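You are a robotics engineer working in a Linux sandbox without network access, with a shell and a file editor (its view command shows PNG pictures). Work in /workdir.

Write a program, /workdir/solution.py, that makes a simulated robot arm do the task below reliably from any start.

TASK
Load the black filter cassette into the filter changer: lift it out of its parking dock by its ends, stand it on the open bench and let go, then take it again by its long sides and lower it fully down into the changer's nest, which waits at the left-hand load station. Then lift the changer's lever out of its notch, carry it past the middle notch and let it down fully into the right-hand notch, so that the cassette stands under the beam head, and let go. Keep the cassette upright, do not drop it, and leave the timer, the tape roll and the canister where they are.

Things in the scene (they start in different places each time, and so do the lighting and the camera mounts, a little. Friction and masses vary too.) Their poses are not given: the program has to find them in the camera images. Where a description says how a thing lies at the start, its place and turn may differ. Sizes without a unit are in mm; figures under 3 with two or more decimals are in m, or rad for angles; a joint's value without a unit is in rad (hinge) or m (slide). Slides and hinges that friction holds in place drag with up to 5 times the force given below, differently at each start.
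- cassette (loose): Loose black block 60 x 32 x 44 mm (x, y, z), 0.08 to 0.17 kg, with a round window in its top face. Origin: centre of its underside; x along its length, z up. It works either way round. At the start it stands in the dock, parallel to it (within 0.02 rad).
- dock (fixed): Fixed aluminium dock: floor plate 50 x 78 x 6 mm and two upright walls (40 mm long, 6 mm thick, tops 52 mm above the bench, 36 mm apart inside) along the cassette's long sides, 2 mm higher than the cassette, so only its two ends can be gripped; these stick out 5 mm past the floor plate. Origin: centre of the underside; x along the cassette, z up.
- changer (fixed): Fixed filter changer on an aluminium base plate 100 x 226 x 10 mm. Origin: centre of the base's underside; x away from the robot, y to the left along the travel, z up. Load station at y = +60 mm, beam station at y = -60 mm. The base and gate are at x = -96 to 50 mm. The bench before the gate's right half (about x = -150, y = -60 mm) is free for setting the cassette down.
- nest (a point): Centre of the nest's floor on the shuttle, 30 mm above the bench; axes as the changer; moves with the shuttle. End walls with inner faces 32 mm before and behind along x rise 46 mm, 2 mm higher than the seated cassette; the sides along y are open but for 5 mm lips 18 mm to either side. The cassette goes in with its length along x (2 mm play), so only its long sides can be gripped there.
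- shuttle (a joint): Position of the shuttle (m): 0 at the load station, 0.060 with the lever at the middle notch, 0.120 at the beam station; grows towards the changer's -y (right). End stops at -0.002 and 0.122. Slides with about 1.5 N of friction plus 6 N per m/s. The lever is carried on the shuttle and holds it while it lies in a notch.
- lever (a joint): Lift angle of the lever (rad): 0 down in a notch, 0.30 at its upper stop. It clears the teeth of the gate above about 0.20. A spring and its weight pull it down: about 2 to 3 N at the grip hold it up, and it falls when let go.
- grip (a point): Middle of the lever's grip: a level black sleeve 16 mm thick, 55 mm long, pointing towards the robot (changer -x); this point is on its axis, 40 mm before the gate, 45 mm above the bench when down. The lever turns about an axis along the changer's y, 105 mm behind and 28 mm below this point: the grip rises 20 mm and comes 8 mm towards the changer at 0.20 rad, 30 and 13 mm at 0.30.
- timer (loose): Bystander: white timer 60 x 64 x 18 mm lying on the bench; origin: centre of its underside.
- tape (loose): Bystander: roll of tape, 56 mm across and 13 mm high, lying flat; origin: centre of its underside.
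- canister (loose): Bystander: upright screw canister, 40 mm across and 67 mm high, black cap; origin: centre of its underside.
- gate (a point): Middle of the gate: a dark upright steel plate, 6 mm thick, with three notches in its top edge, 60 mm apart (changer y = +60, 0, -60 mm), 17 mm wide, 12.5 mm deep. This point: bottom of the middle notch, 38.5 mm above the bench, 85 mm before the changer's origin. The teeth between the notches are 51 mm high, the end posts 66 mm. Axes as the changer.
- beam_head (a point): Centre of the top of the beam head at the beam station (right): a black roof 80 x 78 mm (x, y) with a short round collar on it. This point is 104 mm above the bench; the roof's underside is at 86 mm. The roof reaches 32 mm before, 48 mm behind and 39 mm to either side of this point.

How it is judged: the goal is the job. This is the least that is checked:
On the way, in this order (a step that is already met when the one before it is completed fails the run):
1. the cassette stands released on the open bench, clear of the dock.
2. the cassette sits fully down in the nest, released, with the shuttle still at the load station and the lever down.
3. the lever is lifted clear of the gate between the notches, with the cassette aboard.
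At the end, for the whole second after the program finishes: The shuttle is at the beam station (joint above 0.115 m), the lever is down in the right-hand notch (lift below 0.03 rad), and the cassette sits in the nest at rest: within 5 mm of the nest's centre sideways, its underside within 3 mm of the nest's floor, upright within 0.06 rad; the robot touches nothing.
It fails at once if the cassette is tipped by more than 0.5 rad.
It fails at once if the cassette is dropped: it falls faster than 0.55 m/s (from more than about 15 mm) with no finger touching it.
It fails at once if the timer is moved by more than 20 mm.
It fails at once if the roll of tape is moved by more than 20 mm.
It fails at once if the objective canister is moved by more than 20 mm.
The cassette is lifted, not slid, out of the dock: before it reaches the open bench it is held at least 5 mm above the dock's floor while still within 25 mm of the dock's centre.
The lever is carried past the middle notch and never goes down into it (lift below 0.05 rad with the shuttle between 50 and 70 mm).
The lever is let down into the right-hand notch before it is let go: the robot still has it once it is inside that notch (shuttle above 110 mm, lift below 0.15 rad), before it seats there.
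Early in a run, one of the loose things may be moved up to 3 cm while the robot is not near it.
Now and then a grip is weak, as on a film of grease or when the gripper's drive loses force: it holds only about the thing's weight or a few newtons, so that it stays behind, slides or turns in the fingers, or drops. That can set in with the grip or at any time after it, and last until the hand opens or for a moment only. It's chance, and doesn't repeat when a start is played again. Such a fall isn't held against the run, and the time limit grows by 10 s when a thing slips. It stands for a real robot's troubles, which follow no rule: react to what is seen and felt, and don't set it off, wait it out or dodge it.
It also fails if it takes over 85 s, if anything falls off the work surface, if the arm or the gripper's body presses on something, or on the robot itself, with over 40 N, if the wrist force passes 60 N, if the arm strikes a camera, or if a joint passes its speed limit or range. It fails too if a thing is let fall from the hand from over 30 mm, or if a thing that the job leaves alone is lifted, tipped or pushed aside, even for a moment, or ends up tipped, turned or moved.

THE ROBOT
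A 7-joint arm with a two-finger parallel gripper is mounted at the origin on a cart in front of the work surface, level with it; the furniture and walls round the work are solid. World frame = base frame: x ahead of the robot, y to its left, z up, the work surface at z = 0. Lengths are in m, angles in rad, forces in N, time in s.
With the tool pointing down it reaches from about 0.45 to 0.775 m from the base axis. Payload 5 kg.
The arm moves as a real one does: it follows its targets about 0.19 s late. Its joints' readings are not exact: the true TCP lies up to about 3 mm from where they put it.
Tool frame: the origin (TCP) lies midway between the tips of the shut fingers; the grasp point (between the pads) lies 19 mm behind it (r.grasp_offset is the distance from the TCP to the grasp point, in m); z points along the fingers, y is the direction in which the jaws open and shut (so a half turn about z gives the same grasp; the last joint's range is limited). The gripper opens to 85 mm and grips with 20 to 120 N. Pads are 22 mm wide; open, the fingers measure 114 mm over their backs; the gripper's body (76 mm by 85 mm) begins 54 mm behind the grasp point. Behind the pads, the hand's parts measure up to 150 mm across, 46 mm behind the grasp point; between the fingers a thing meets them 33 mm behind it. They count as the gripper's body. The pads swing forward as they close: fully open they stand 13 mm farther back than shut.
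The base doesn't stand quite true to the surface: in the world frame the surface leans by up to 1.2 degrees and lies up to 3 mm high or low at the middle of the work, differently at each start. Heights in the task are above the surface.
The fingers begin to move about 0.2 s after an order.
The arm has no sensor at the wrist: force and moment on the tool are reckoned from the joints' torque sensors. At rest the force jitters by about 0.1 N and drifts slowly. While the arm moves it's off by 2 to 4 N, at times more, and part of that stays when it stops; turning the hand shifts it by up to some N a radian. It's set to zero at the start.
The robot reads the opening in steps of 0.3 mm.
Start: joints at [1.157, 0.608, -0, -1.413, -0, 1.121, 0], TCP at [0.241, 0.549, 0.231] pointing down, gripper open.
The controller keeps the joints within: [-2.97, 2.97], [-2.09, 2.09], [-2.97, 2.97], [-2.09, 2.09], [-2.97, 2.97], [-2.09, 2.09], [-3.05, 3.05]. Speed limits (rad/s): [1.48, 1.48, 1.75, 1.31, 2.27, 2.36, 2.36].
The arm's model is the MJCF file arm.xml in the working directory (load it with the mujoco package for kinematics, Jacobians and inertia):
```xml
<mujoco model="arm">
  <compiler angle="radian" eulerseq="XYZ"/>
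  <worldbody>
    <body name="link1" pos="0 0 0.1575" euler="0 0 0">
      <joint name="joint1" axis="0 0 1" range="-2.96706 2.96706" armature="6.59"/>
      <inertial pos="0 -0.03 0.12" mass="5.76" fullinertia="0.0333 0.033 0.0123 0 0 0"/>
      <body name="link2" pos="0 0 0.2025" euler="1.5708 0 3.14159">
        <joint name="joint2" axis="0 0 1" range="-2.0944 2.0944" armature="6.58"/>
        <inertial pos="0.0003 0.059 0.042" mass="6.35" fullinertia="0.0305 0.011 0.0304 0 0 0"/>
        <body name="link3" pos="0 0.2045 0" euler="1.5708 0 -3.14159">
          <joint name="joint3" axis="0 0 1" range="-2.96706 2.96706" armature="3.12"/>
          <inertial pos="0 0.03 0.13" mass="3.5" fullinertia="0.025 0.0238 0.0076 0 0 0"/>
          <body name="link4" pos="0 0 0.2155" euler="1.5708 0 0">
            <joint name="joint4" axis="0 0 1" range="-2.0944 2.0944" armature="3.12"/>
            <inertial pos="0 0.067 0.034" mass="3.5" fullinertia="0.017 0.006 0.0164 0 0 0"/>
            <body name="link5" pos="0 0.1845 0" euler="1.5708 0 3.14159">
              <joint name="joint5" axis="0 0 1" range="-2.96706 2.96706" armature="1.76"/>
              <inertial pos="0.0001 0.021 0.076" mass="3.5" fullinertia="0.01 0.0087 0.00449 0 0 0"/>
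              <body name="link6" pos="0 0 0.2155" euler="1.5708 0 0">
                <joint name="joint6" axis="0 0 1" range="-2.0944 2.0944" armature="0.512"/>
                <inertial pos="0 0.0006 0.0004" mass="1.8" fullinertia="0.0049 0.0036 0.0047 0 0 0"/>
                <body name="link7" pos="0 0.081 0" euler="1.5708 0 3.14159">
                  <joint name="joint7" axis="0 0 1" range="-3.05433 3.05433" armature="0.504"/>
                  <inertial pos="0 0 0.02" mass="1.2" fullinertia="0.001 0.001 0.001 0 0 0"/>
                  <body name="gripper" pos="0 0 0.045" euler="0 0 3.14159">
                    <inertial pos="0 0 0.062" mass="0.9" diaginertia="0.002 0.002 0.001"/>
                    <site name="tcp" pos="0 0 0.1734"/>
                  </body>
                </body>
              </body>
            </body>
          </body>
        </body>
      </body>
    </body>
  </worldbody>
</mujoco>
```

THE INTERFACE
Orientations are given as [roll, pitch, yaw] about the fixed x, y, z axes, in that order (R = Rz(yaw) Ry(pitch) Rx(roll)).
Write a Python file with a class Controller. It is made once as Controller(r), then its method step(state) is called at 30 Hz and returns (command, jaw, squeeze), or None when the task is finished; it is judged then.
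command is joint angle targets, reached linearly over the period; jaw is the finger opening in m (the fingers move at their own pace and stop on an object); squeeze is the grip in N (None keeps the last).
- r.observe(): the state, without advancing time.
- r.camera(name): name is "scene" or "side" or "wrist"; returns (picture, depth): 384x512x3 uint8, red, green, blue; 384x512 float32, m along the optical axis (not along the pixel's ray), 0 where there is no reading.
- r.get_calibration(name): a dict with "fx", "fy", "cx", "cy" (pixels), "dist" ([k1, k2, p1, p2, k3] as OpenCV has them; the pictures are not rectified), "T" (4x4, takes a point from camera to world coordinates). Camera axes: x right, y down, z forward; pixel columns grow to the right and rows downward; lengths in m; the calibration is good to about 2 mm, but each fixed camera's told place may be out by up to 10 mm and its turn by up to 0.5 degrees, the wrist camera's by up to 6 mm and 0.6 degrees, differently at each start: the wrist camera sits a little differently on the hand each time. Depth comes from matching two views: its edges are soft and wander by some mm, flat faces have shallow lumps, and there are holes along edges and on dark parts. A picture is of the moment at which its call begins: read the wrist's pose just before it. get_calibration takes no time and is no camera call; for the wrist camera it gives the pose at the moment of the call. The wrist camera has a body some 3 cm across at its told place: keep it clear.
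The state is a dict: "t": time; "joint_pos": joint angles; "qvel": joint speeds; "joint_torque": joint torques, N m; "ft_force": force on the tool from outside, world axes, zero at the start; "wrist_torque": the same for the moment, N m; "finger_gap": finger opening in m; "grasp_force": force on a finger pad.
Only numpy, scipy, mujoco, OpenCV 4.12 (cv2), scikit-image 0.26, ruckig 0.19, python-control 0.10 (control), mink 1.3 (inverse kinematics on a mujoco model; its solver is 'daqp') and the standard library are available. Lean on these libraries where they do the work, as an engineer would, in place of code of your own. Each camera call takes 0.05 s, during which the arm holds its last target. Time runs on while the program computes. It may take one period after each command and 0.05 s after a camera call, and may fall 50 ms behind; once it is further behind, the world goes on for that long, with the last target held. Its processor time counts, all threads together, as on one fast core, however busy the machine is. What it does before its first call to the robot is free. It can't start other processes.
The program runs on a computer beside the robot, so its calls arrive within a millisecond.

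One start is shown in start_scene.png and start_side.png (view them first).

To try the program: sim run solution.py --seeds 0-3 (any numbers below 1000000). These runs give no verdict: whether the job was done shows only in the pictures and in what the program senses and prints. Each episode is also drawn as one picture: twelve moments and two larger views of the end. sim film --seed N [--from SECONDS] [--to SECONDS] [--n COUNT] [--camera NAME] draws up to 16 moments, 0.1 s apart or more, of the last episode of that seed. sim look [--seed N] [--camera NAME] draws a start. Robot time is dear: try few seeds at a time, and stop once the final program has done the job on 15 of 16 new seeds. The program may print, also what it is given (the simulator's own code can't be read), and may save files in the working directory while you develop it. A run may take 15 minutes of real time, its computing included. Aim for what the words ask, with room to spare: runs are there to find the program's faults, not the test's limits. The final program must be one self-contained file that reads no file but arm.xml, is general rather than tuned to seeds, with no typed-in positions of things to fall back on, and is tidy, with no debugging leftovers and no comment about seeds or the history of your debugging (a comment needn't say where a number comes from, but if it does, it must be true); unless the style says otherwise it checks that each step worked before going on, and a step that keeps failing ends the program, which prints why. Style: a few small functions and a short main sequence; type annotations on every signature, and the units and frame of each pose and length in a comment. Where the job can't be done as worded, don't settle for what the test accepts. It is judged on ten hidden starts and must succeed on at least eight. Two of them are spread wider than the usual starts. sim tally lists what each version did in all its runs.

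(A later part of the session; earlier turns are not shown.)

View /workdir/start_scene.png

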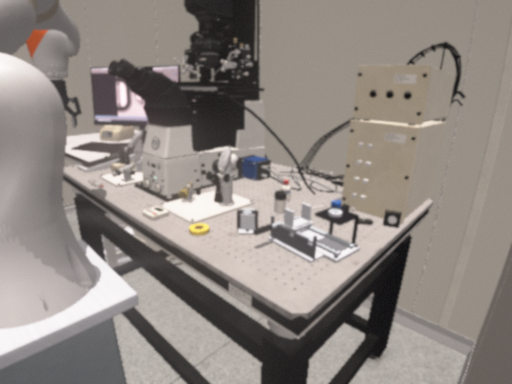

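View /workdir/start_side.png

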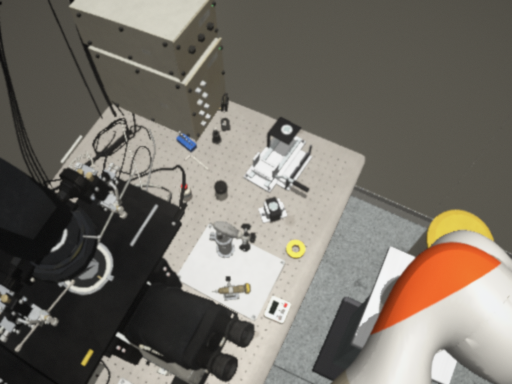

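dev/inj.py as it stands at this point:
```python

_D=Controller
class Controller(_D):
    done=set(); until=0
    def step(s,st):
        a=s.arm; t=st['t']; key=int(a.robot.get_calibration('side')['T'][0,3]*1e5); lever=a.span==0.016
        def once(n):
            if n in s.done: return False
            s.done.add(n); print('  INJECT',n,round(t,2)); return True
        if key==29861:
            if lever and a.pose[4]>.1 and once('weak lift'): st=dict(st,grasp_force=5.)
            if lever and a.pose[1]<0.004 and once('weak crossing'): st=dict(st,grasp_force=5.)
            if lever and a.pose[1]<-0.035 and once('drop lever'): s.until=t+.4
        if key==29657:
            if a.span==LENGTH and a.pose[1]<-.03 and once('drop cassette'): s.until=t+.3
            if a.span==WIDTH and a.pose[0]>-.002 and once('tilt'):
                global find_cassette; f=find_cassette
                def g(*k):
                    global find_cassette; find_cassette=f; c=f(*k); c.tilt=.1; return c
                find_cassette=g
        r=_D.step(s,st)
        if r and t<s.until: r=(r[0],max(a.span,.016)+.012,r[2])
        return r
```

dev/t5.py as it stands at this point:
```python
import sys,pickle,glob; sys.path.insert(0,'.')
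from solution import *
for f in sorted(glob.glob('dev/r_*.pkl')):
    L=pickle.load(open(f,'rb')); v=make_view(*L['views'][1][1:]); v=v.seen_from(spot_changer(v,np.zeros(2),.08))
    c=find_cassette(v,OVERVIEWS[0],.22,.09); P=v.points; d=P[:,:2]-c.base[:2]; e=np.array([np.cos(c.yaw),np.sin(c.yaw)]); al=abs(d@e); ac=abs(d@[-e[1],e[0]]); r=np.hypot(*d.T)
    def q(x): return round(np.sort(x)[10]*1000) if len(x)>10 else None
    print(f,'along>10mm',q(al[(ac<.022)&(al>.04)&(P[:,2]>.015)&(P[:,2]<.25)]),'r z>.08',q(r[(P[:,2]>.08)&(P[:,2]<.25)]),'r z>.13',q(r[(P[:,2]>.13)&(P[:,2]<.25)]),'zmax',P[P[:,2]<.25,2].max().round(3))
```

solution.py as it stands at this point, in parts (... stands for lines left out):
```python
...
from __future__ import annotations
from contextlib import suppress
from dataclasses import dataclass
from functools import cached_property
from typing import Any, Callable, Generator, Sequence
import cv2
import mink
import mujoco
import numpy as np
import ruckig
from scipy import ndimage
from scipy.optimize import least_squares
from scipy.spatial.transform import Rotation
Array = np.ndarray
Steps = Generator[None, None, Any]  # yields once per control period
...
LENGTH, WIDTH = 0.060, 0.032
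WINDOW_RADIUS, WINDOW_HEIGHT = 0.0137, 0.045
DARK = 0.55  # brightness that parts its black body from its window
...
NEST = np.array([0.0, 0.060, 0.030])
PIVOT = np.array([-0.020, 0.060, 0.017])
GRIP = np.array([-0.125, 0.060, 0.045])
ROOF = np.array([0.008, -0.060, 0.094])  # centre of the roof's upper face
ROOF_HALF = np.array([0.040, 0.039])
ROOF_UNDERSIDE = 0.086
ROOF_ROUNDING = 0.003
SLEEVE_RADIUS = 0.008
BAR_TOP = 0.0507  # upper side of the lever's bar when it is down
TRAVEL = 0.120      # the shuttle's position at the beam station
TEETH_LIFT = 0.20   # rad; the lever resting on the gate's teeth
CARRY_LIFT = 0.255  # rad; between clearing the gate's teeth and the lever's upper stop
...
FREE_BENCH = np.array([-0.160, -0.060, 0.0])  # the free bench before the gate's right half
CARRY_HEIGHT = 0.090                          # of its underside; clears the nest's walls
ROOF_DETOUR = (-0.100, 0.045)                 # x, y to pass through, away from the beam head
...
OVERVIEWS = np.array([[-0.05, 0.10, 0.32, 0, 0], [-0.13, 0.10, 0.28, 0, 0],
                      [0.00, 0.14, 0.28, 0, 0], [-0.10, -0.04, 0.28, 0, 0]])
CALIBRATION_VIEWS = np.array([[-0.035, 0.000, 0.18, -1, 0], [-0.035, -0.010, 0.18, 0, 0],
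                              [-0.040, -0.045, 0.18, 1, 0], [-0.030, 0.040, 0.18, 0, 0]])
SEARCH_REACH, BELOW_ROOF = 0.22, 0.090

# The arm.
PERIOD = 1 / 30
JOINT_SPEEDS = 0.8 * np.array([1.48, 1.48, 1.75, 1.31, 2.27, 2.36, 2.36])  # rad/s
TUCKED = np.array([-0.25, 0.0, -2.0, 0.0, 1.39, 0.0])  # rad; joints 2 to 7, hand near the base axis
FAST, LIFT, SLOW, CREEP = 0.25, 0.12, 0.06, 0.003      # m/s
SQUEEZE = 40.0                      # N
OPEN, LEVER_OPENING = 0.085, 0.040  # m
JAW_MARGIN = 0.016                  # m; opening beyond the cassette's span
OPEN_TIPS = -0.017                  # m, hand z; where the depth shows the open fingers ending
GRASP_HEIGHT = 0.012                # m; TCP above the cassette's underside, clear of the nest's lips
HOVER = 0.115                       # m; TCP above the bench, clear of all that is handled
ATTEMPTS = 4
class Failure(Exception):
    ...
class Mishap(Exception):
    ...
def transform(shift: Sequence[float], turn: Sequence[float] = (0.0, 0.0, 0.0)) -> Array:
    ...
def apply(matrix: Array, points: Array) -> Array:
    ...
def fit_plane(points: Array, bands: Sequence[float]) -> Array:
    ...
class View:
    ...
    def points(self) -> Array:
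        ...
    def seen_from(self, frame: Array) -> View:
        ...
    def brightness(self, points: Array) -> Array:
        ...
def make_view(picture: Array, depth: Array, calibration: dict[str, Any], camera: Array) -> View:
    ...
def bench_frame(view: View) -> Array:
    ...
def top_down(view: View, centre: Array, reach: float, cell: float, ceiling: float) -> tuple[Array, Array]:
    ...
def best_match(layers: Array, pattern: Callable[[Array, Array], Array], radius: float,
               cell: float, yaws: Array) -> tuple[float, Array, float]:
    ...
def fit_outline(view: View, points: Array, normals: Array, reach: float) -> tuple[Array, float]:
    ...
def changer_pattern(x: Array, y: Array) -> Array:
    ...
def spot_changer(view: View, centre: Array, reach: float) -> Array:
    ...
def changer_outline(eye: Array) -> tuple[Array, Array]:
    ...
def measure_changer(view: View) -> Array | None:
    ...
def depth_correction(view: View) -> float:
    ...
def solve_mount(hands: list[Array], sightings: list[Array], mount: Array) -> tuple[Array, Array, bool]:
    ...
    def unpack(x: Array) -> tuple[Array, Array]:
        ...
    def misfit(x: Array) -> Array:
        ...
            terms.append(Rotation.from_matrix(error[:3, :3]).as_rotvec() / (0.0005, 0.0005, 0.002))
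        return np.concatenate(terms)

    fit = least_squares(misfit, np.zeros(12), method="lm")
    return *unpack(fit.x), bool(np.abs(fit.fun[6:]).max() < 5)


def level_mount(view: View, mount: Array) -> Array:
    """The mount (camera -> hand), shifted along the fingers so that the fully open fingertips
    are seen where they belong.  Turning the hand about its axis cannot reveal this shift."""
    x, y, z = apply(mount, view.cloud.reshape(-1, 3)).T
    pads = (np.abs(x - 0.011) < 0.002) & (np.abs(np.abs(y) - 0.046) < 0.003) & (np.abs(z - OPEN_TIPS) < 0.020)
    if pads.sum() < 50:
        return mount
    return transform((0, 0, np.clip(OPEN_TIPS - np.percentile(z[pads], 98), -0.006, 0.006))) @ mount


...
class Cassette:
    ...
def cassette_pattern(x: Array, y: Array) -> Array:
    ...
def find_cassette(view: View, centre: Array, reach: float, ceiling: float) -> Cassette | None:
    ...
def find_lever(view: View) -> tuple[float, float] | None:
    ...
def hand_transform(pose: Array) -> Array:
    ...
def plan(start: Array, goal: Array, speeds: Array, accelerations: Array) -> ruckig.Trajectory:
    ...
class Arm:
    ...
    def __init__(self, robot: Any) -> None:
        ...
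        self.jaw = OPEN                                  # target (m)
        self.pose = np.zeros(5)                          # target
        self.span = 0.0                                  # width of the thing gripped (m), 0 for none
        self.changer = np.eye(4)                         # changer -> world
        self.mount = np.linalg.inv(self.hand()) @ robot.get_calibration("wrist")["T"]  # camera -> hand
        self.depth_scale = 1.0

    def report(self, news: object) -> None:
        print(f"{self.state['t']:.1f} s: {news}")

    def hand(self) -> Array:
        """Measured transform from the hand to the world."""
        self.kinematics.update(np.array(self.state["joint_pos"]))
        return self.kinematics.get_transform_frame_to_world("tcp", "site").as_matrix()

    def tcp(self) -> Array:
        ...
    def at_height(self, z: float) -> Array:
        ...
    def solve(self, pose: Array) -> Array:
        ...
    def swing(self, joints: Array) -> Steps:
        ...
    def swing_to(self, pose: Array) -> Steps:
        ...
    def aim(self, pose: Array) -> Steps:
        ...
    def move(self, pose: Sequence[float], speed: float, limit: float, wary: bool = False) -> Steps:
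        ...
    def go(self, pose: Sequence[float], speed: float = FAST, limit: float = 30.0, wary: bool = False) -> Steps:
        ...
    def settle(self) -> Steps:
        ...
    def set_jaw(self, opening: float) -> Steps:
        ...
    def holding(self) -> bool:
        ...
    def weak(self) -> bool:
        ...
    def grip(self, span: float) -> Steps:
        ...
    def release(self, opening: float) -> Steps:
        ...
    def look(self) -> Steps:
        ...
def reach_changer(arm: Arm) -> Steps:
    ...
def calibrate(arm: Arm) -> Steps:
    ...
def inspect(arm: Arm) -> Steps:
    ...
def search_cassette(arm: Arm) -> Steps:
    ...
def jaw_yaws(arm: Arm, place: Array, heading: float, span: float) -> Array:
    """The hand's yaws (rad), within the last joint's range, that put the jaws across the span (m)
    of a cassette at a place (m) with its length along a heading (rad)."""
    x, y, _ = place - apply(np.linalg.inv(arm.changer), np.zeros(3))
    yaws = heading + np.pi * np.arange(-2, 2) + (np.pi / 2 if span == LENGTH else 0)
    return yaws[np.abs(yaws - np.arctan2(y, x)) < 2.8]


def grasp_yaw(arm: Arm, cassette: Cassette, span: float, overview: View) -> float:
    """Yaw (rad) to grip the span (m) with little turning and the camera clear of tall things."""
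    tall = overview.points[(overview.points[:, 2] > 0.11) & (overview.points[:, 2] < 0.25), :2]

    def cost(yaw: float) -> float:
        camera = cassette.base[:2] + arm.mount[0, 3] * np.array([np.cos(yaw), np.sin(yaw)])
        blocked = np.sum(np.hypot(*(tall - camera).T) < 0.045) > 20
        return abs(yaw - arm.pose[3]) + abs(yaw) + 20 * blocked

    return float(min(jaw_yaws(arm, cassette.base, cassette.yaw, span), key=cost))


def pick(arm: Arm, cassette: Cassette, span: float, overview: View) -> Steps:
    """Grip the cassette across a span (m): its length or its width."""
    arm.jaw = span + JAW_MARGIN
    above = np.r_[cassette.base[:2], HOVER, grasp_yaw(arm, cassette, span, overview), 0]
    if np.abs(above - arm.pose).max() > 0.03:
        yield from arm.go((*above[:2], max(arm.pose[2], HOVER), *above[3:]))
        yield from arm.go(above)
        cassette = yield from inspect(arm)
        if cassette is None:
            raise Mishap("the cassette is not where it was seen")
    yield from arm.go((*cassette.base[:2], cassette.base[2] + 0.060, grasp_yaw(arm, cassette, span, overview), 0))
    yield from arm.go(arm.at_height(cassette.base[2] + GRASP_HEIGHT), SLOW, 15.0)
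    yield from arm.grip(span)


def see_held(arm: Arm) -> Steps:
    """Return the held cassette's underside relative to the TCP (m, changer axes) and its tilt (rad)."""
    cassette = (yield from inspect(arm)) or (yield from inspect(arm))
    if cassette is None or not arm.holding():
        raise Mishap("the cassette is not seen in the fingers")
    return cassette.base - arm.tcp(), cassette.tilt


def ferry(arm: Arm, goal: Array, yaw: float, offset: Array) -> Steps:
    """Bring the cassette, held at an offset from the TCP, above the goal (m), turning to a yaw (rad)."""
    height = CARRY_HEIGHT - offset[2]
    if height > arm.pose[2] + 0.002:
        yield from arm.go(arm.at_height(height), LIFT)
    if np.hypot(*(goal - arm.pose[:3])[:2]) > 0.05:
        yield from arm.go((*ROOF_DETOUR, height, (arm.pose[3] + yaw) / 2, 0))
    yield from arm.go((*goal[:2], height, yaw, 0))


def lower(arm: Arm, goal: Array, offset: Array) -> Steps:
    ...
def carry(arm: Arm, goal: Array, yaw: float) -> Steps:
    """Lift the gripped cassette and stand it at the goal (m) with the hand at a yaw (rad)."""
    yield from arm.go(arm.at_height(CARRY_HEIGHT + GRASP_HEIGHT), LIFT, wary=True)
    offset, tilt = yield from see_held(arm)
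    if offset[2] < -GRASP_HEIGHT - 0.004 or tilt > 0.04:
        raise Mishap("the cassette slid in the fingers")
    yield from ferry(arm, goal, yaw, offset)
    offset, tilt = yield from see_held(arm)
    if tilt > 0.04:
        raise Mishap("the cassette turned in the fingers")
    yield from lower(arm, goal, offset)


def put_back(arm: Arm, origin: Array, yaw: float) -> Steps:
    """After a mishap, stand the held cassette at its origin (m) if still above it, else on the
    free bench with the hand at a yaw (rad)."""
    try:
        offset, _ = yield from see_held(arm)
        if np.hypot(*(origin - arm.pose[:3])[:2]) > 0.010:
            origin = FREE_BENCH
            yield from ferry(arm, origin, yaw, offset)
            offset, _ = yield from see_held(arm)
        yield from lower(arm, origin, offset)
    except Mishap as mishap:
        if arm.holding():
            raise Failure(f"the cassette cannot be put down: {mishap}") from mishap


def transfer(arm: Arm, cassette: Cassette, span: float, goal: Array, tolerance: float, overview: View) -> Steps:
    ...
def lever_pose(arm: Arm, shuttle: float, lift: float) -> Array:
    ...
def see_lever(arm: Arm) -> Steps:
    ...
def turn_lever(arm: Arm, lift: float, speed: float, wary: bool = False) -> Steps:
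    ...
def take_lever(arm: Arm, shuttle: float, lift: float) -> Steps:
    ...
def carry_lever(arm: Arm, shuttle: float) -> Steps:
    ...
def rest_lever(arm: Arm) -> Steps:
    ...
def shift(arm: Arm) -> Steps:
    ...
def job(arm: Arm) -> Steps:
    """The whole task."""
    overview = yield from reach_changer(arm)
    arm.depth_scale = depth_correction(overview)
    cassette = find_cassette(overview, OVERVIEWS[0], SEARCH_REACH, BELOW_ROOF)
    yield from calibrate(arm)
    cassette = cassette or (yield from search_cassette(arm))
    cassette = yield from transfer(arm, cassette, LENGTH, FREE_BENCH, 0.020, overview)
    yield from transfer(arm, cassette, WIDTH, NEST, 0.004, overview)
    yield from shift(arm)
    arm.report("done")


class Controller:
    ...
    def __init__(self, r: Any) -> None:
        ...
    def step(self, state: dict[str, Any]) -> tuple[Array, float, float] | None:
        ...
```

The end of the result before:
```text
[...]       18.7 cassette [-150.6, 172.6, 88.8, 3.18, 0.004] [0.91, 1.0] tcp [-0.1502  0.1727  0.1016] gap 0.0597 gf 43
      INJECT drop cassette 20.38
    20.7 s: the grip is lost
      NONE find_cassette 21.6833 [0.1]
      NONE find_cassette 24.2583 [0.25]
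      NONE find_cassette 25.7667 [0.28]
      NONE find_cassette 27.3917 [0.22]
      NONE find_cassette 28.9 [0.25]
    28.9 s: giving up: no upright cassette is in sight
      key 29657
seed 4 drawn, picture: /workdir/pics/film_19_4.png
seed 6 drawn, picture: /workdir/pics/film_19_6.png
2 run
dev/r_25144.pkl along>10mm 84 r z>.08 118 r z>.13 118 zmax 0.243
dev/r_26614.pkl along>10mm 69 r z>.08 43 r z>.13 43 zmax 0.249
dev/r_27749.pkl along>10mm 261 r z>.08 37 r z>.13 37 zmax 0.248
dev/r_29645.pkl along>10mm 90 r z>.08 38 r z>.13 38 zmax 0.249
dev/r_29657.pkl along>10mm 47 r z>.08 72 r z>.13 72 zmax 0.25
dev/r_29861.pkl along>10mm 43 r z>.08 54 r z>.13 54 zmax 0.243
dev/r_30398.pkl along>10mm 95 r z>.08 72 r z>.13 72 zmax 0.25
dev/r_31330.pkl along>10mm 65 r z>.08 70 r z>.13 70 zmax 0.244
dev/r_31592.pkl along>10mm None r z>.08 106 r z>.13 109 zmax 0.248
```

```bash
cd /workdir; sim film --seed 6 --from 20.3 --to 21.4 --n 9 --camera wrist
```

View /workdir/pics/film_19_6.png

```text
picture: /workdir/pics/part_2_6.png
```

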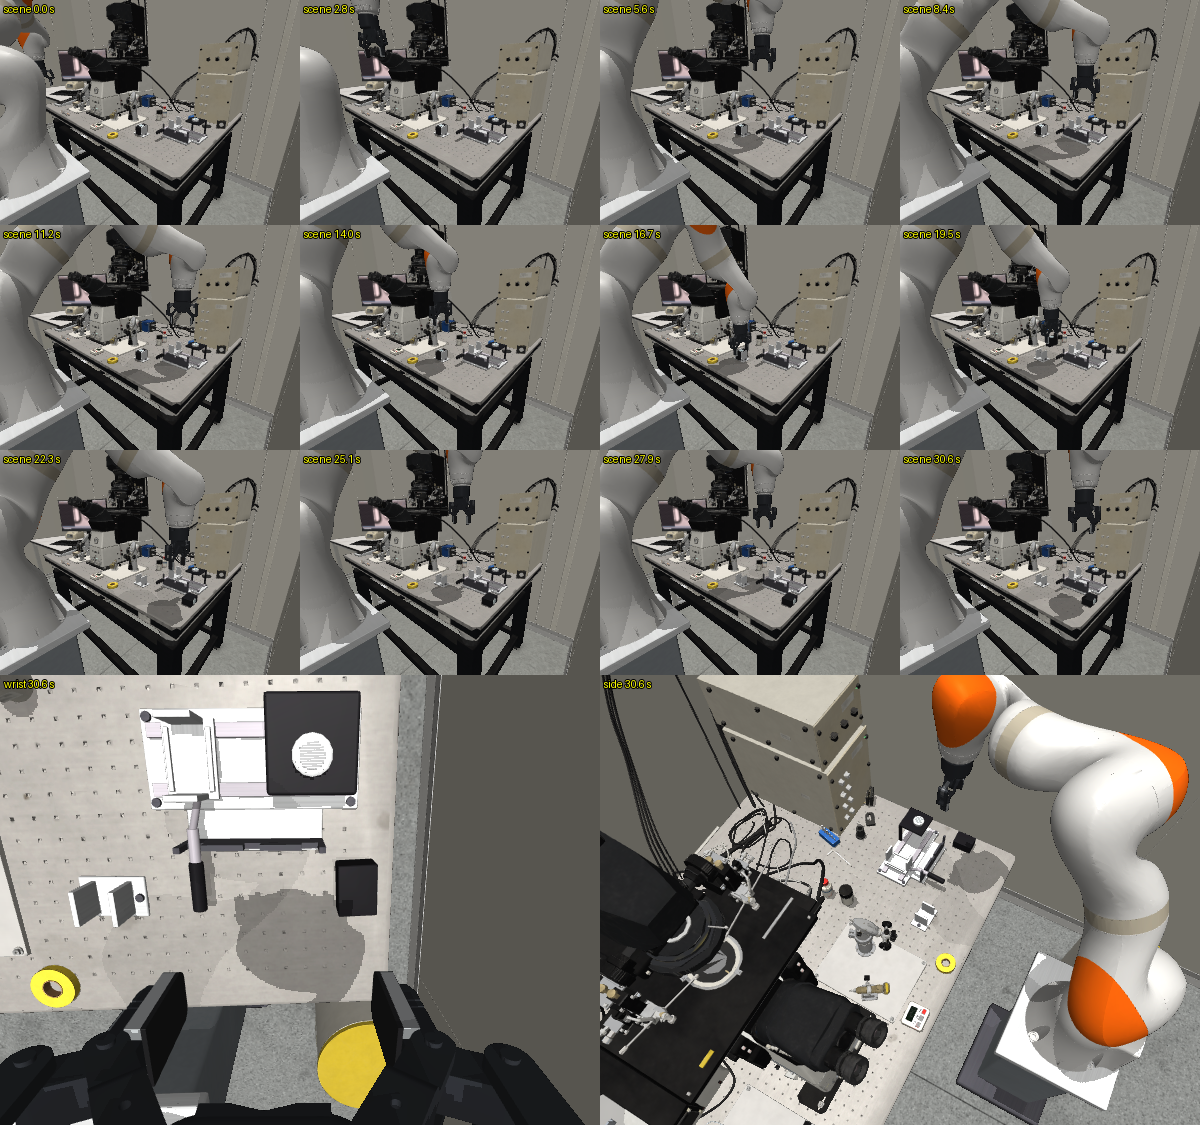

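```bash
cd /workdir; python - <<'E'
s=open('solution.py').read()
def rep(a,b):
    global s
    assert s.count(a)==1,(a,s.count(a)); s=s.replace(a,b)
rep('''def ferry(arm: Arm, goal: Array, yaw: float, offset: Array) -> Steps:''','''def ferry(arm: Arm, goal: Array, yaw: float, offset: Array, wary: bool) -> Steps:''')
rep("(arm.pose[3] + yaw) / 2, 0))","(arm.pose[3] + yaw) / 2, 0), CARRY, wary=wary)")
rep("yield from arm.go((*goal[:2], height, yaw, 0))","yield from arm.go((*goal[:2], height, yaw, 0), CARRY, wary=wary)")
rep("ferry(arm, goal, yaw, offset)","ferry(arm, goal, yaw, offset, wary=True)")
rep("ferry(arm, origin, yaw, offset)","ferry(arm, origin, yaw, offset, wary=False)")
rep("FAST, LIFT, SLOW, CREEP = 0.25, 0.12, 0.06, 0.003      # m/s","FAST, CARRY, LIFT, SLOW, CREEP = 0.25, 0.18, 0.12, 0.06, 0.003  # m/s")
rep('''    """Yaw (rad) to grip the span (m) with little turning and the camera clear of tall things."""
    tall = overview.points[(overview.points[:, 2] > 0.11) & (overview.points[:, 2] < 0.25), :2]
''','''    """Yaw (rad) to grip the span (m) with little turning and the camera clear of the tall points."""
''')
s=s.replace("overview: View","tall: Array").replace("span, overview)","span, tall)").replace("0.020, overview)","0.020, tall)").replace("0.004, overview)","0.004, tall)")
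rep("    yield from calibrate(arm)\n","    tall = tall_points(overview)\n    yield from calibrate(arm)\n")
rep('''def level_mount(''','''def tall_points(view: View) -> Array:
    """x, y (n x 2; m, view's frame) of surfaces as high as the wrist camera passes when gripping."""
    solid = ndimage.morphological_gradient(view.cloud[..., 2], size=3).ravel() < 0.010
    return view.points[solid & (view.points[:, 2] > 0.11) & (view.points[:, 2] < 0.25), :2]


def level_mount(''')
rep("    def report(self, news: object) -> None:\n","    def report(self, news: object) -> None:\n        \"\"\"Print with the time.\"\"\"\n")
open('solution.py','w').write(s)
s=open('dev/inj.py').read()
s=s.replace("if a.span==LENGTH and a.pose[1]<-.03 and once('drop cassette'): s.until=t+.3","if a.span==LENGTH and a.pose[1]<.1 and once('weak ferry'): st=dict(st,grasp_force=5.)")
open('dev/inj.py','w').write(s)
E
cat solution.py dev/wrap.py dev/inj.py > dev/runi.py; sim run dev/runi.py --seeds 6
cat > dev/t5.py <<'E'
import sys,pickle,glob; sys.path.insert(0,'.')
from solution import *
for f in sorted(glob.glob('dev/r_*.pkl')):
    L=pickle.load(open(f,'rb')); v=make_view(*L['views'][1][1:]); v=v.seen_from(spot_changer(v,np.zeros(2),.08))
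    c=find_cassette(v,OVERVIEWS[0],.22,.09); T=tall_points(v); print(f,len(T),np.sort(np.hypot(*(T-c.base[:2]).T))[:21:10])
E
python dev/t5.py; cat solution.py
```

```text
seed 6: ran (67.22 s, 2.57 s of it while the program computed)
  peaks (forces smoothed over 0.04 s; joint_speed as a share of its limit): {'wrist_N': 10.56, 'joint_speed': 0.8}
  printed:
      changer score 0.68
      changer score 0.85
      4.9 cassette [-144.2, 174.4, 5.9, 0.0, 0.016] [0.8, 1.0] tcp [-0.0495  0.1104  0.3126] gap 0.0849 gf 0
      mount True 0.9990664401628261 [-0.8436 -0.6151 -0.0018] changer [ 0.6313 -0.2732  0.0066] [0.88, 0.89, 0.96, 0.99] res [array([ 0.1, -0. , -0. ]), array([-0.4, -0.1, -0. ]), array([0.1, 0. , 0. ]), array([0.3, 0.1, 0.1])]
      mount True 0.9990664401628261 [ 0.0049  0.1655 -0.0009] changer [ 0.6313 -0.2732  0.003 ] [] res [array([ 0.1, -0.1, -0. ]), array([-0.4, -0.1, -0. ]), array([0.1, 0. , 0. ]), array([0.2, 0.1, 0.1])]
      15.1 cassette [-149.8, 172.9, 5.9, 3.15, 0.004] [0.9, 1.0] tcp [-0.1442  0.1744  0.1154] gap 0.0759 gf 0
      18.9 cassette [-150.2, 172.9, 88.9, 3.15, 0.003] [0.92, 1.0] tcp [-0.1498  0.1729  0.1016] gap 0.0593 gf 43
      INJECT weak ferry 19.63
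    19.6 s: the grip has gone weak
      20.1 cassette [-120.6, 96.9, 89.6, 3.1, 0.005] [0.85, 1.0] tcp [-0.1202  0.0969  0.1023] gap 0.0593 gf 43
      22.1 cassette [-160.1, -59.4, 89.9, 3.09, 0.007] [0.92, 1.0] tcp [-0.1597 -0.0594  0.1027] gap 0.0593 gf 43
      24.2 cassette [-160.1, -60.1, 10.8, 3.1, 0.004] [0.92, 1.0] tcp [-0.1596 -0.06    0.0234] gap 0.0593 gf 43
      27.4 cassette [-160.0, -60.0, -0.3, 0.0, 0.002] [0.95, 1.0] tcp [-0.1596 -0.0601  0.1145] gap 0.0759 gf 0
      29.4 cassette [-159.6, -60.4, -0.3, 0.0, 0.009] [0.88, 1.0] tcp [-0.1601 -0.06    0.115 ] gap 0.0480 gf 0
      33.2 cassette [-159.4, -60.8, 89.0, 0.02, 0.003] [0.86, 1.0] tcp [-0.1596 -0.0604  0.1015] gap 0.0314 gf 41
      INJECT tilt 35.12
      35.6 cassette [0.0, 59.6, 90.0, -0.04, 0.003] [0.85, 1.0] tcp [-0.0003  0.06    0.1025] gap 0.0314 gf 41
    35.6 s: the cassette turned in the fingers
      35.8 cassette [0.1, 59.6, 90.0, 3.14, 0.003] [0.87, 1.0] tcp [-0.0001  0.06    0.1024] gap 0.0314 gf 41
      38.1 cassette [-159.6, -59.9, 89.8, 0.0, 0.005] [0.86, 1.0] tcp [-0.1598 -0.0595  0.1024] gap 0.0314 gf 41
      40.1 cassette [-160.0, -60.0, 10.7, -0.04, 0.003] [0.89, 1.0] tcp [-0.1603 -0.0596  0.0231] gap 0.0314 gf 41
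      43.3 cassette [-160.2, -60.1, -0.3, 0.0, 0.005] [0.87, 1.0] tcp [-0.1602 -0.0597  0.1145] gap 0.0480 gf 0
    43.3 s: the cassette stands [-0.16 -0.12 -0.03] m from its goal
      47.1 cassette [-160.0, -60.5, 89.0, 3.09, 0.002] [0.85, 1.0] tcp [-0.1602 -0.0601  0.1015] gap 0.0314 gf 41
      49.5 cassette [0.0, 59.6, 90.0, 0.02, 0.005] [0.85, 1.0] tcp [-0.0003  0.06    0.1024] gap 0.0314 gf 41
      51.0 cassette [-0.1, 60.0, 40.6, 3.09, 0.005] [0.87, 1.0] tcp [-0.0004  0.0604  0.0529] gap 0.0314 gf 41
      54.0 cassette [-0.2, 59.9, 29.9, -0.01, 0.003] [0.85, 1.0] tcp [-0.0003  0.0603  0.1144] gap 0.0480 gf 0
      58.6 lever [0.0004 0.2495]  tcp [-0.1195  0.0601  0.0523] gap 0.0148 gf 44
      59.8 lever [0.0396 0.2505]  tcp [-0.1195  0.0209  0.0524] gap 0.0148 gf 44
      61.6 lever [0.1197 0.2492]  tcp [-0.1196 -0.0593  0.0524] gap 0.0148 gf 44
      65.8 lever [ 0.1198 -0.0018]  tcp [-0.1249 -0.06    0.1144] gap 0.0400 gf 0
    65.8 s: done
      key 29657
seed 6 drawn, picture: /workdir/pics/film_20_6.png
1 run
dev/r_25144.pkl 4672 [0.12740551 0.12844324 0.12898297]
dev/r_26614.pkl 3379 [0.09406975 0.09502429 0.09555094]
dev/r_27749.pkl 4831 [0.10286203 0.10377244 0.10458268]
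dev/r_29645.pkl 4520 [0.06872291 0.06971465 0.07051177]
dev/r_29657.pkl 4339 [0.11902758 0.12027067 0.12122193]
dev/r_29861.pkl 4753 [0.09910956 0.09981878 0.10060819]
dev/r_30398.pkl 4760 [0.10998261 0.11165184 0.11255627]
dev/r_31330.pkl 1373 [0.20005309 0.20158569 0.20217955]
dev/r_31592.pkl 711 [0.1052939  0.10619669 0.10660559]
"""Load the filter cassette into the changer and shift it under the beam head.

Lengths are in m, angles in rad, forces in N, times in s.  Frames:
  world    the arm's base.
  changer  origin under the centre of the changer's base, x away from the robot,
           y to the left, z up from the bench.  All the work is done in this frame.
  hand     origin at the TCP, z along the fingers, y along the jaws' travel.
A "pose" is [x, y, z, yaw, pitch] of the TCP in the changer frame; at yaw = pitch = 0
the hand points down, with the jaws along y and the camera on its +x side.
A "transform" is a 4 x 4 matrix.
"""
from __future__ import annotations

from contextlib import suppress
from dataclasses import dataclass
from functools import cached_property
from typing import Any, Callable, Generator, Sequence

import cv2
import mink
import mujoco
import numpy as np
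import ruckig
from scipy import ndimage
from scipy.optimize import least_squares
from scipy.spatial.transform import Rotation

Array = np.ndarray
Steps = Generator[None, None, Any]  # yields once per control period

# The cassette (m).
LENGTH, WIDTH = 0.060, 0.032
WINDOW_RADIUS, WINDOW_HEIGHT = 0.0137, 0.045
DARK = 0.55  # brightness that parts its black body from its window

# The changer (m, changer frame, shuttle at the load station).
NEST = np.array([0.0, 0.060, 0.030])
PIVOT = np.array([-0.020, 0.060, 0.017])
GRIP = np.array([-0.125, 0.060, 0.045])
ROOF = np.array([0.008, -0.060, 0.094])  # centre of the roof's upper face
ROOF_HALF = np.array([0.040, 0.039])
ROOF_UNDERSIDE = 0.086
ROOF_ROUNDING = 0.003
SLEEVE_RADIUS = 0.008
BAR_TOP = 0.0507  # upper side of the lever's bar when it is down
TRAVEL = 0.120      # the shuttle's position at the beam station
TEETH_LIFT = 0.20   # rad; the lever resting on the gate's teeth
CARRY_LIFT = 0.255  # rad; between clearing the gate's teeth and the lever's upper stop

# Carrying the cassette (m, changer frame).
FREE_BENCH = np.array([-0.160, -0.060, 0.0])  # the free bench before the gate's right half
CARRY_HEIGHT = 0.090                          # of its underside; clears the nest's walls
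ROOF_DETOUR = (-0.100, 0.045)                 # x, y to pass through, away from the beam head

# Looking with the wrist camera: poses, then the extent of a search (m, changer frame).
OVERVIEWS = np.array([[-0.05, 0.10, 0.32, 0, 0], [-0.13, 0.10, 0.28, 0, 0],
                      [0.00, 0.14, 0.28, 0, 0], [-0.10, -0.04, 0.28, 0, 0]])
CALIBRATION_VIEWS = np.array([[-0.035, 0.000, 0.18, -1, 0], [-0.035, -0.010, 0.18, 0, 0],
                              [-0.040, -0.045, 0.18, 1, 0], [-0.030, 0.040, 0.18, 0, 0]])
SEARCH_REACH, BELOW_ROOF = 0.22, 0.090

# The arm.
PERIOD = 1 / 30
JOINT_SPEEDS = 0.8 * np.array([1.48, 1.48, 1.75, 1.31, 2.27, 2.36, 2.36])  # rad/s
TUCKED = np.array([-0.25, 0.0, -2.0, 0.0, 1.39, 0.0])  # rad; joints 2 to 7, hand near the base axis
FAST, CARRY, LIFT, SLOW, CREEP = 0.25, 0.18, 0.12, 0.06, 0.003  # m/s
SQUEEZE = 40.0                      # N
OPEN, LEVER_OPENING = 0.085, 0.040  # m
JAW_MARGIN = 0.016                  # m; opening beyond the cassette's span
OPEN_TIPS = -0.017                  # m, hand z; where the depth shows the open fingers ending
GRASP_HEIGHT = 0.012                # m; TCP above the cassette's underside, clear of the nest's lips
HOVER = 0.115                       # m; TCP above the bench, clear of all that is handled
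ATTEMPTS = 4


class Failure(Exception):
    """A step cannot be done; the message says why."""


class Mishap(Exception):
    """One attempt at a step went wrong; the message says how."""


# ---------------------------------------------------------------- geometry

def transform(shift: Sequence[float], turn: Sequence[float] = (0.0, 0.0, 0.0)) -> Array:
    """Transform from a shift (m) and a rotation vector (rad)."""
    matrix = np.eye(4)
    matrix[:3, :3] = Rotation.from_rotvec(turn).as_matrix()
    matrix[:3, 3] = shift
    return matrix


def apply(matrix: Array, points: Array) -> Array:
    """Points (..., 3; m) taken through a transform."""
    return points @ matrix[:3, :3].T + matrix[:3, 3]


def fit_plane(points: Array, bands: Sequence[float]) -> Array:
    """[a, b, c] of the near-level plane z = a x + b y + c through most of the points (m)."""
    rows = np.c_[points[:, :2], np.ones(len(points))]
    plane = np.array([0.0, 0.0, np.median(points[:, 2])])
    for band in bands:
        near = np.abs(rows @ plane - points[:, 2]) < band
        plane = np.linalg.lstsq(rows[near], points[near, 2], rcond=None)[0]
    return plane


# ---------------------------------------------------------------- vision

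@dataclass
class View:
    """One picture, placed in some frame."""
    grey: Array        # brightness, 1 for the well-lit bench
    cloud: Array       # each pixel's point (m, camera frame)
    intrinsics: Array
    distortion: Array
    camera: Array      # transform from the camera to the view's frame

    @cached_property
    def points(self) -> Array:
        """All the points (n x 3; m, view's frame)."""
        return apply(self.camera, self.cloud.reshape(-1, 3))

    def seen_from(self, frame: Array) -> View:
        """This view, placed in another frame given in its own."""
        return View(self.grey, self.cloud, self.intrinsics, self.distortion,
                    np.linalg.inv(frame) @ self.camera)

    def brightness(self, points: Array) -> Array:
        """Brightness where the points (..., 3; m, view's frame) appear; NaN off the picture."""
        local = apply(np.linalg.inv(self.camera), points.reshape(-1, 3))
        pixels = cv2.projectPoints(local, np.zeros(3), np.zeros(3), self.intrinsics, self.distortion)[0]
        values = ndimage.map_coordinates(self.grey, pixels[:, 0, ::-1].T, order=1, cval=np.nan)
        return values.reshape(points.shape[:-1])


def make_view(picture: Array, depth: Array, calibration: dict[str, Any], camera: Array) -> View:
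    """View from a camera's output, with holes in the depth filled from the nearest reading."""
    intrinsics = np.array([[calibration["fx"], 0, calibration["cx"]],
                           [0, calibration["fy"], calibration["cy"]], [0, 0, 1]])
    distortion = np.asarray(calibration["dist"], float)
    pixels = np.indices(depth.shape, np.float32)[::-1].reshape(2, -1).T.copy()
    rays = cv2.undistortPoints(pixels[:, None], intrinsics, distortion).reshape(*depth.shape, 2)
    depth = depth[tuple(ndimage.distance_transform_edt(depth <= 0, return_distances=False, return_indices=True))]
    grey = cv2.cvtColor(picture, cv2.COLOR_RGB2GRAY).astype(np.float32)
    cloud = np.dstack([rays * depth[..., None], depth])
    return View(grey / np.percentile(grey[::4, ::4], 80), cloud, intrinsics, distortion, camera)


def bench_frame(view: View) -> Array:
    """The view's frame, shifted and tilted so that the bench is z = 0 (transform)."""
    points = view.points[::5]
    points = points[np.abs(points[:, 2]) < 0.03]
    points = points[points[:, 2] < np.percentile(points[:, 2], 25) + 0.012]
    a, b, c = fit_plane(points, (0.010, 0.006, 0.004, 0.003, 0.002, 0.002))
    return transform((0, 0, c), (b, -a, 0))


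def top_down(view: View, centre: Array, reach: float, cell: float, ceiling: float) -> tuple[Array, Array]:
    """Height (m) and brightness of the highest point below the ceiling in each cell of a
    square grid [x, y] about the centre (m, view's frame); NaN where nothing is seen."""
    half = round(reach / cell)
    points = view.points
    keep = np.flatnonzero((np.abs(points[:, 0] - centre[0]) < half * cell)
                          & (np.abs(points[:, 1] - centre[1]) < half * cell) & (points[:, 2] < ceiling))
    keep = keep[np.argsort(points[keep, 2])]
    cells = np.rint((points[keep, :2] - centre[:2]) / cell).astype(int) + half
    height, grey = np.full((2, 2 * half + 1, 2 * half + 1), np.nan, np.float32)
    height[tuple(cells.T)] = points[keep, 2]
    grey[tuple(cells.T)] = view.grey.ravel()[keep]
    return height, grey


def best_match(layers: Array, pattern: Callable[[Array, Array], Array], radius: float,
               cell: float, yaws: Array) -> tuple[float, Array, float]:
    """Where a pattern fits a stack of top-down maps best.

    Returns the score (1 if perfect), the offset [x, y] from the maps' centre (m) and the yaw."""
    half = round(radius / cell)
    x, y = np.mgrid[-half:half + 1, -half:half + 1] * cell
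    found = []
    for yaw in yaws:
        weights = pattern(x * np.cos(yaw) + y * np.sin(yaw), y * np.cos(yaw) - x * np.sin(yaw))
        scores = cv2.matchTemplate(layers.astype(np.float32), weights.astype(np.float32), cv2.TM_CCORR)
        peak = np.unravel_index(scores.argmax(), scores.shape)
        offset = (np.array(peak) + half - layers.shape[0] // 2) * cell
        found.append((float(scores[peak] / weights.clip(0).sum()), offset, float(yaw)))
    return max(found, key=lambda match: match[0])


def fit_outline(view: View, points: Array, normals: Array, reach: float) -> tuple[Array, float]:
    """Shift and turn that lay outline points (m, view's frame) onto dark-to-bright edges.

    The level normals point to the bright side and are searched over +-reach (m).
    Returns [x, y, yaw] about the view's origin, and the share of the points that fit."""
    steps = np.linspace(-reach, reach, 41)
    profiles = view.brightness(points[:, None] + steps[:, None] * normals[:, None])
    profiles = np.minimum(profiles, np.min(profiles, axis=1, keepdims=True) + 0.5)
    rises = np.nan_to_num(ndimage.gaussian_filter1d(profiles, 1.5, axis=1, order=1, mode="nearest"))
    seen = rises.max(1) > 0.012
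    if seen.sum() < 8:
        return np.zeros(3), 0.0
    peaks = (rises[seen] - 0.5 * rises[seen].max(1, keepdims=True)).clip(0)
    offsets = peaks @ steps / peaks.sum(1)
    rows = np.c_[normals[:, :2], np.cross(points, normals)[:, 2]][seen]
    fit = least_squares(lambda move: rows @ move - offsets, np.zeros(3), lambda move: rows.copy(),
                        loss="cauchy", f_scale=0.0004)
    return fit.x, float(np.sum(np.abs(fit.fun) < 0.0008) / len(points))


def changer_pattern(x: Array, y: Array) -> Array:
    """Weights for the layers (bench or base, raised part, roof) at x, y (m, changer frame)."""
    roof = (np.abs(x - ROOF[0]) < ROOF_HALF[0]) & (np.abs(y - ROOF[1]) < ROOF_HALF[1])
    nest = (np.abs(x) < 0.038) & (np.abs(y - NEST[1]) < 0.022)
    gate = (np.abs(x + 0.085) < 0.005) & (np.abs(y) < 0.075)
    lever = (np.abs(x + 0.110) < 0.043) & (np.abs(y - GRIP[1]) < SLEEVE_RADIUS)
    raised = nest | gate | lever
    low = (np.abs(x + 0.050) < 0.115) & (np.abs(y) < 0.115) & ~roof & ~raised
    return np.dstack([0.1 * low, 1.5 * raised - 0.2 * low, 1.0 * roof - 0.5 * low])


def spot_changer(view: View, centre: Array, reach: float) -> Array:
    """Rough changer frame (transform to the view's frame), within reach (m) of the centre."""
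    cell, radius = 0.004, 0.19
    bench = bench_frame(view)
    height, _ = top_down(view.seen_from(bench), centre, reach + radius, cell, 2.0)
    layers = np.dstack([np.abs(height - 0.004) < 0.016, np.abs(height - 0.050) < 0.030,
                        np.abs(height - 0.097) < 0.017])
    score, offset, yaw = best_match(layers, changer_pattern, radius, cell, np.arange(-0.9, 0.91, 0.04))
< truncated lines 278-534 >
...der an opening (m) and wait until the fingers stand still."""
        self.jaw, gaps = opening, []
        while len(gaps) < 11 or (np.ptp(gaps[-4:]) > 0.0005 and len(gaps) < 60):
            yield
            gaps.append(self.state["finger_gap"])

    def holding(self) -> bool:
        """Whether the fingers stand at the width of the thing gripped."""
        return self.span > 0 and abs(self.state["finger_gap"] - self.span) < 0.004

    def weak(self) -> bool:
        """Whether the pads press far less than ordered."""
        return self.state["grasp_force"] < SQUEEZE / 2

    def grip(self, span: float) -> Steps:
        """Close on a thing of this width (m)."""
        yield from self.settle()
        yield from self.set_jaw(0.0)
        self.span = span
        if not self.holding():
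            raise Mishap(f"the fingers closed to {self.state['finger_gap']:.3f} m instead of {span} m")

    def release(self, opening: float) -> Steps:
        """Open to this width (m) and rise clear."""
        self.span = 0.0
        yield from self.set_jaw(opening)
        yield from self.go((*self.pose[:2], max(self.pose[2], HOVER), self.pose[3], 0))

    def look(self) -> Steps:
        """Come to rest and return a wrist view in the changer frame."""
        yield from self.settle()
        self.state = self.robot.observe()
        camera = np.linalg.inv(self.changer) @ self.hand() @ self.mount
        picture, depth = self.robot.camera("wrist")
        return make_view(picture, depth * self.depth_scale, self.robot.get_calibration("wrist"), camera)


# ---------------------------------------------------------------- finding things

def reach_changer(arm: Arm) -> Steps:
    """Spot the changer with the side camera, swing to it tucked in, and return a view from above."""
    calibration = arm.robot.get_calibration("side")
    side = make_view(*arm.robot.camera("side"), calibration, calibration["T"])
    spotted = spot_changer(side, np.array([0.55, 0.0]), 0.5)  # all that is ahead of the arm (m, world)
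    arm.changer = transform((*spotted[:2, 3], 0), (0, 0, np.arctan2(spotted[1, 0], spotted[0, 0])))
    x, y, _ = apply(arm.changer, OVERVIEWS[0, :3])
    for bearing in (arm.joints[0], np.arctan2(y, x)):
        yield from arm.swing(np.r_[bearing, TUCKED])
    yield from arm.swing_to(OVERVIEWS[0])
    view = yield from arm.look()
    correction = spot_changer(view, np.zeros(2), 0.08)
    arm.changer = arm.changer @ correction
    return view.seen_from(correction)


def calibrate(arm: Arm) -> Steps:
    """Measure the changer's frame and the camera's mount from views at several turns of the hand."""
    for _ in range(2):
        hands, sightings = [], []
        for pose in CALIBRATION_VIEWS:
            yield from arm.swing_to(pose)
            view = yield from arm.look()
            frame = measure_changer(view)
            if frame is not None:
                hands.append(arm.hand())
                sightings.append(np.linalg.inv(view.camera) @ frame)
        if len(hands) >= 3:
            mount = level_mount(view, solve_mount(hands, sightings, arm.mount)[0])
            arm.mount, arm.changer, agreed = solve_mount(hands, sightings, mount)
            if agreed:
                yield from arm.swing_to(arm.pose)
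                return
    raise Failure("the wrist views of the changer do not agree")


def inspect(arm: Arm) -> Steps:
    """Return the cassette in or below the hand, or None."""
    view = yield from arm.look()
    return find_cassette(view, arm.pose, 0.04, arm.pose[2] + 0.045)


def search_cassette(arm: Arm) -> Steps:
    """Look for the cassette from high above and return it."""
    yield from arm.go(arm.at_height(max(arm.pose[2], 0.18)))
    for pose in OVERVIEWS:
        yield from arm.swing_to(pose)
        cassette = find_cassette((yield from arm.look()), pose, SEARCH_REACH, BELOW_ROOF)
        if cassette:
            return cassette
    raise Failure("no upright cassette is in sight")


# ---------------------------------------------------------------- moving the cassette

def jaw_yaws(arm: Arm, place: Array, heading: float, span: float) -> Array:
    """The hand's yaws (rad), within the last joint's range, that put the jaws across the span (m)
    of a cassette at a place (m) with its length along a heading (rad)."""
    x, y, _ = place - apply(np.linalg.inv(arm.changer), np.zeros(3))
    yaws = heading + np.pi * np.arange(-2, 2) + (np.pi / 2 if span == LENGTH else 0)
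    return yaws[np.abs(yaws - np.arctan2(y, x)) < 2.8]


def grasp_yaw(arm: Arm, cassette: Cassette, span: float, tall: Array) -> float:
    """Yaw (rad) to grip the span (m) with little turning and the camera clear of the tall points."""

    def cost(yaw: float) -> float:
        camera = cassette.base[:2] + arm.mount[0, 3] * np.array([np.cos(yaw), np.sin(yaw)])
        blocked = np.sum(np.hypot(*(tall - camera).T) < 0.045) > 20
        return abs(yaw - arm.pose[3]) + abs(yaw) + 20 * blocked

    return float(min(jaw_yaws(arm, cassette.base, cassette.yaw, span), key=cost))


def pick(arm: Arm, cassette: Cassette, span: float, tall: Array) -> Steps:
    """Grip the cassette across a span (m): its length or its width."""
    arm.jaw = span + JAW_MARGIN
    above = np.r_[cassette.base[:2], HOVER, grasp_yaw(arm, cassette, span, tall), 0]
    if np.abs(above - arm.pose).max() > 0.03:
        yield from arm.go((*above[:2], max(arm.pose[2], HOVER), *above[3:]))
        yield from arm.go(above)
        cassette = yield from inspect(arm)
        if cassette is None:
            raise Mishap("the cassette is not where it was seen")
    yield from arm.go((*cassette.base[:2], cassette.base[2] + 0.060, grasp_yaw(arm, cassette, span, tall), 0))
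    yield from arm.go(arm.at_height(cassette.base[2] + GRASP_HEIGHT), SLOW, 15.0)
    yield from arm.grip(span)


def see_held(arm: Arm) -> Steps:
    """Return the held cassette's underside relative to the TCP (m, changer axes) and its tilt (rad)."""
    cassette = (yield from inspect(arm)) or (yield from inspect(arm))
    if cassette is None or not arm.holding():
        raise Mishap("the cassette is not seen in the fingers")
    return cassette.base - arm.tcp(), cassette.tilt


def ferry(arm: Arm, goal: Array, yaw: float, offset: Array, wary: bool) -> Steps:
    """Bring the cassette, held at an offset from the TCP, above the goal (m), turning to a yaw (rad)."""
    height = CARRY_HEIGHT - offset[2]
    if height > arm.pose[2] + 0.002:
        yield from arm.go(arm.at_height(height), LIFT)
    if np.hypot(*(goal - arm.pose[:3])[:2]) > 0.05:
        yield from arm.go((*ROOF_DETOUR, height, (arm.pose[3] + yaw) / 2, 0), CARRY, wary=wary)
    yield from arm.go((*goal[:2], height, yaw, 0), CARRY, wary=wary)


def lower(arm: Arm, goal: Array, offset: Array) -> Steps:
    """Lower the cassette, held at an offset from the TCP, until it touches down at the goal (m)."""
    yield from arm.go((*(goal - offset)[:2], *arm.pose[2:]))
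    if arm.pose[2] + offset[2] > goal[2] + 0.012:
        yield from arm.go(arm.at_height(goal[2] - offset[2] + 0.010), SLOW, 12.0)
        offset, _ = yield from see_held(arm)
    down = goal[2] - offset[2]
    if (yield from arm.move(arm.at_height(min(arm.pose[2], down + 0.001)), SLOW / 3, 8.0)):
        yield from arm.settle()
        yield from arm.move(arm.at_height(down - 0.0015), CREEP, 5.0)


def carry(arm: Arm, goal: Array, yaw: float) -> Steps:
    """Lift the gripped cassette and stand it at the goal (m) with the hand at a yaw (rad)."""
    yield from arm.go(arm.at_height(CARRY_HEIGHT + GRASP_HEIGHT), LIFT, wary=True)
    offset, tilt = yield from see_held(arm)
    if offset[2] < -GRASP_HEIGHT - 0.004 or tilt > 0.04:
        raise Mishap("the cassette slid in the fingers")
    yield from ferry(arm, goal, yaw, offset, wary=True)
    offset, tilt = yield from see_held(arm)
    if tilt > 0.04:
        raise Mishap("the cassette turned in the fingers")
    yield from lower(arm, goal, offset)


def put_back(arm: Arm, origin: Array, yaw: float) -> Steps:
    """After a mishap, stand the held cassette at its origin (m) if still above it, else on the
    free bench with the hand at a yaw (rad)."""
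    try:
        offset, _ = yield from see_held(arm)
        if np.hypot(*(origin - arm.pose[:3])[:2]) > 0.010:
            origin = FREE_BENCH
            yield from ferry(arm, origin, yaw, offset, wary=False)
            offset, _ = yield from see_held(arm)
        yield from lower(arm, origin, offset)
    except Mishap as mishap:
        if arm.holding():
            raise Failure(f"the cassette cannot be put down: {mishap}") from mishap


def transfer(arm: Arm, cassette: Cassette, span: float, goal: Array, tolerance: float, tall: Array) -> Steps:
    """Take the cassette across a span and stand it, released and lengthwise along x, within the
    tolerance of the goal (all m).  Returns it as it is then seen."""
    for _ in range(ATTEMPTS):
        origin, yaw = cassette.base, 0.0
        try:
            yield from pick(arm, cassette, span, tall)
            origin = arm.pose[:3] - (0, 0, GRASP_HEIGHT)
            yaw = min(jaw_yaws(arm, goal, 0.0, span), key=lambda y: abs(y - arm.pose[3]) + 2 * abs(y))
            yield from carry(arm, goal, yaw)
        except Mishap as mishap:
            arm.report(mishap)
            if arm.holding():
                yield from put_back(arm, origin, yaw)
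        yield from arm.release(span + JAW_MARGIN)
        cassette = (yield from inspect(arm)) or (yield from search_cassette(arm))
        error = cassette.base - goal
        if np.hypot(*error[:2]) < tolerance and abs(error[2]) < 0.002 and cassette.tilt < 0.05:
            return cassette
        arm.report(f"the cassette stands {error.round(3)} m from its goal")
    raise Failure(f"the cassette did not reach {goal} in {ATTEMPTS} attempts")


# ---------------------------------------------------------------- working the lever

def lever_pose(arm: Arm, shuttle: float, lift: float) -> Array:
    """Pose that holds the grip, turning with it, at a shuttle position (m) and a lift (rad)."""
    pivot_to_tcp = GRIP - PIVOT - (0, 0, arm.robot.grasp_offset)
    return np.r_[apply(transform(PIVOT - (0, shuttle, 0), (0, lift, 0)), pivot_to_tcp), 0, lift]


def see_lever(arm: Arm) -> Steps:
    """Return the shuttle's position (m) and the lever's lift (rad)."""
    lever = find_lever((yield from arm.look())) or find_lever((yield from arm.look()))
    if lever is None:
        raise Failure("the lever is not in sight")
    return lever


def turn_lever(arm: Arm, lift: float, speed: float, wary: bool = False) -> Steps:
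    """Turn the hand about the lever's pivot to a lift (rad), in chords close to the arc (speed in m/s)."""
    shuttle, start = GRIP[1] - arm.pose[1], arm.pose[4]
    for angle in np.linspace(start, lift, 2 + int(abs(lift - start) / 0.14))[1:]:
        yield from arm.go(lever_pose(arm, shuttle, angle), speed, 20.0, wary)


def take_lever(arm: Arm, shuttle: float, lift: float) -> Steps:
    """Grip the lever where it lies (m, rad)."""
    grasp = lever_pose(arm, shuttle, lift)
    arm.jaw = LEVER_OPENING
    yield from arm.go((*grasp[:2], max(arm.pose[2], HOVER), *grasp[3:]))
    yield from arm.go(grasp, LIFT, 15.0)
    yield from arm.grip(2 * SLEEVE_RADIUS)


def carry_lever(arm: Arm, shuttle: float) -> Steps:
    """Lift the gripped lever and carry it from a shuttle position (m) to above the right-hand notch,
    making sure before the middle notch that it is still held up."""
    yield from turn_lever(arm, CARRY_LIFT, SLOW, wary=True)
    for stop in (TRAVEL / 3, TRAVEL):
        if stop > shuttle + 0.002:
            _, lift = yield from see_lever(arm)
            if lift < TEETH_LIFT + 0.025:
                raise Mishap(f"the lever slid down to {lift:.2f} rad")
            yield from arm.go(lever_pose(arm, stop, CARRY_LIFT), SLOW, 20.0, wary=True)


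def rest_lever(arm: Arm) -> Steps:
    """Let the held lever down into the end notch below it, or else onto the gate's teeth.
    In a failing grip it is first taken away from above the middle notch."""
    shuttle, seat = GRIP[1] - arm.pose[1], TEETH_LIFT
    if abs(shuttle - TRAVEL / 2) > TRAVEL / 2 - 0.010:
        shuttle, seat = TRAVEL * round(shuttle / TRAVEL), 0.0
    elif abs(shuttle - TRAVEL / 2) < 0.015 and arm.weak():
        shuttle = TRAVEL / 2 + np.copysign(0.015, shuttle - TRAVEL / 2)
    yield from arm.go(lever_pose(arm, shuttle, arm.pose[4]), SLOW, 20.0)
    _, lift = yield from see_lever(arm)
    down = arm.pose[4] - max(lift - seat, 0.0)  # the hand's pitch when the lever touches down
    yield from turn_lever(arm, min(arm.pose[4], down + 0.015), SLOW / 2)
    yield from arm.settle()
    yield from arm.move(lever_pose(arm, shuttle, down - 0.005), CREEP, 6.0)


def shift(arm: Arm) -> Steps:
    """Bring the shuttle to the beam station and leave the lever down in its notch."""
    shuttle, lift = 0.0, 0.0
    for _ in range(ATTEMPTS):
        let_down = False
        try:
            yield from take_lever(arm, shuttle, lift)
            yield from carry_lever(arm, shuttle)
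            yield from rest_lever(arm)
            let_down = True
        except Mishap as mishap:
            arm.report(mishap)
            if arm.holding():
                with suppress(Mishap):
                    yield from rest_lever(arm)
        yield from arm.release(LEVER_OPENING)
        shuttle, lift = yield from see_lever(arm)
        if let_down and shuttle > TRAVEL - 0.004 and lift < 0.03:
            return
        arm.report(f"the shuttle is at {shuttle:.3f} m, the lever at {lift:.2f} rad")
    raise Failure(f"the lever was not let down into the right-hand notch in {ATTEMPTS} attempts")


# ---------------------------------------------------------------- the job

def job(arm: Arm) -> Steps:
    """The whole task."""
    overview = yield from reach_changer(arm)
    arm.depth_scale = depth_correction(overview)
    cassette = find_cassette(overview, OVERVIEWS[0], SEARCH_REACH, BELOW_ROOF)
    tall = tall_points(overview)
    yield from calibrate(arm)
    cassette = cassette or (yield from search_cassette(arm))
    cassette = yield from transfer(arm, cassette, LENGTH, FREE_BENCH, 0.020, tall)
    yield from transfer(arm, cassette, WIDTH, NEST, 0.004, tall)
    yield from shift(arm)
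    arm.report("done")


class Controller:
    """Runs the job, one control period per step."""

    def __init__(self, r: Any) -> None:
        self.arm = Arm(r)
        self.steps = job(self.arm)

    def step(self, state: dict[str, Any]) -> tuple[Array, float, float] | None:
        self.arm.state = state
        try:
            next(self.steps)
        except StopIteration:
            return None
        except (Failure, Mishap) as reason:
            self.arm.report(f"giving up: {reason}")
            return None
        return self.arm.joints, self.arm.jaw, SQUEEZE
```

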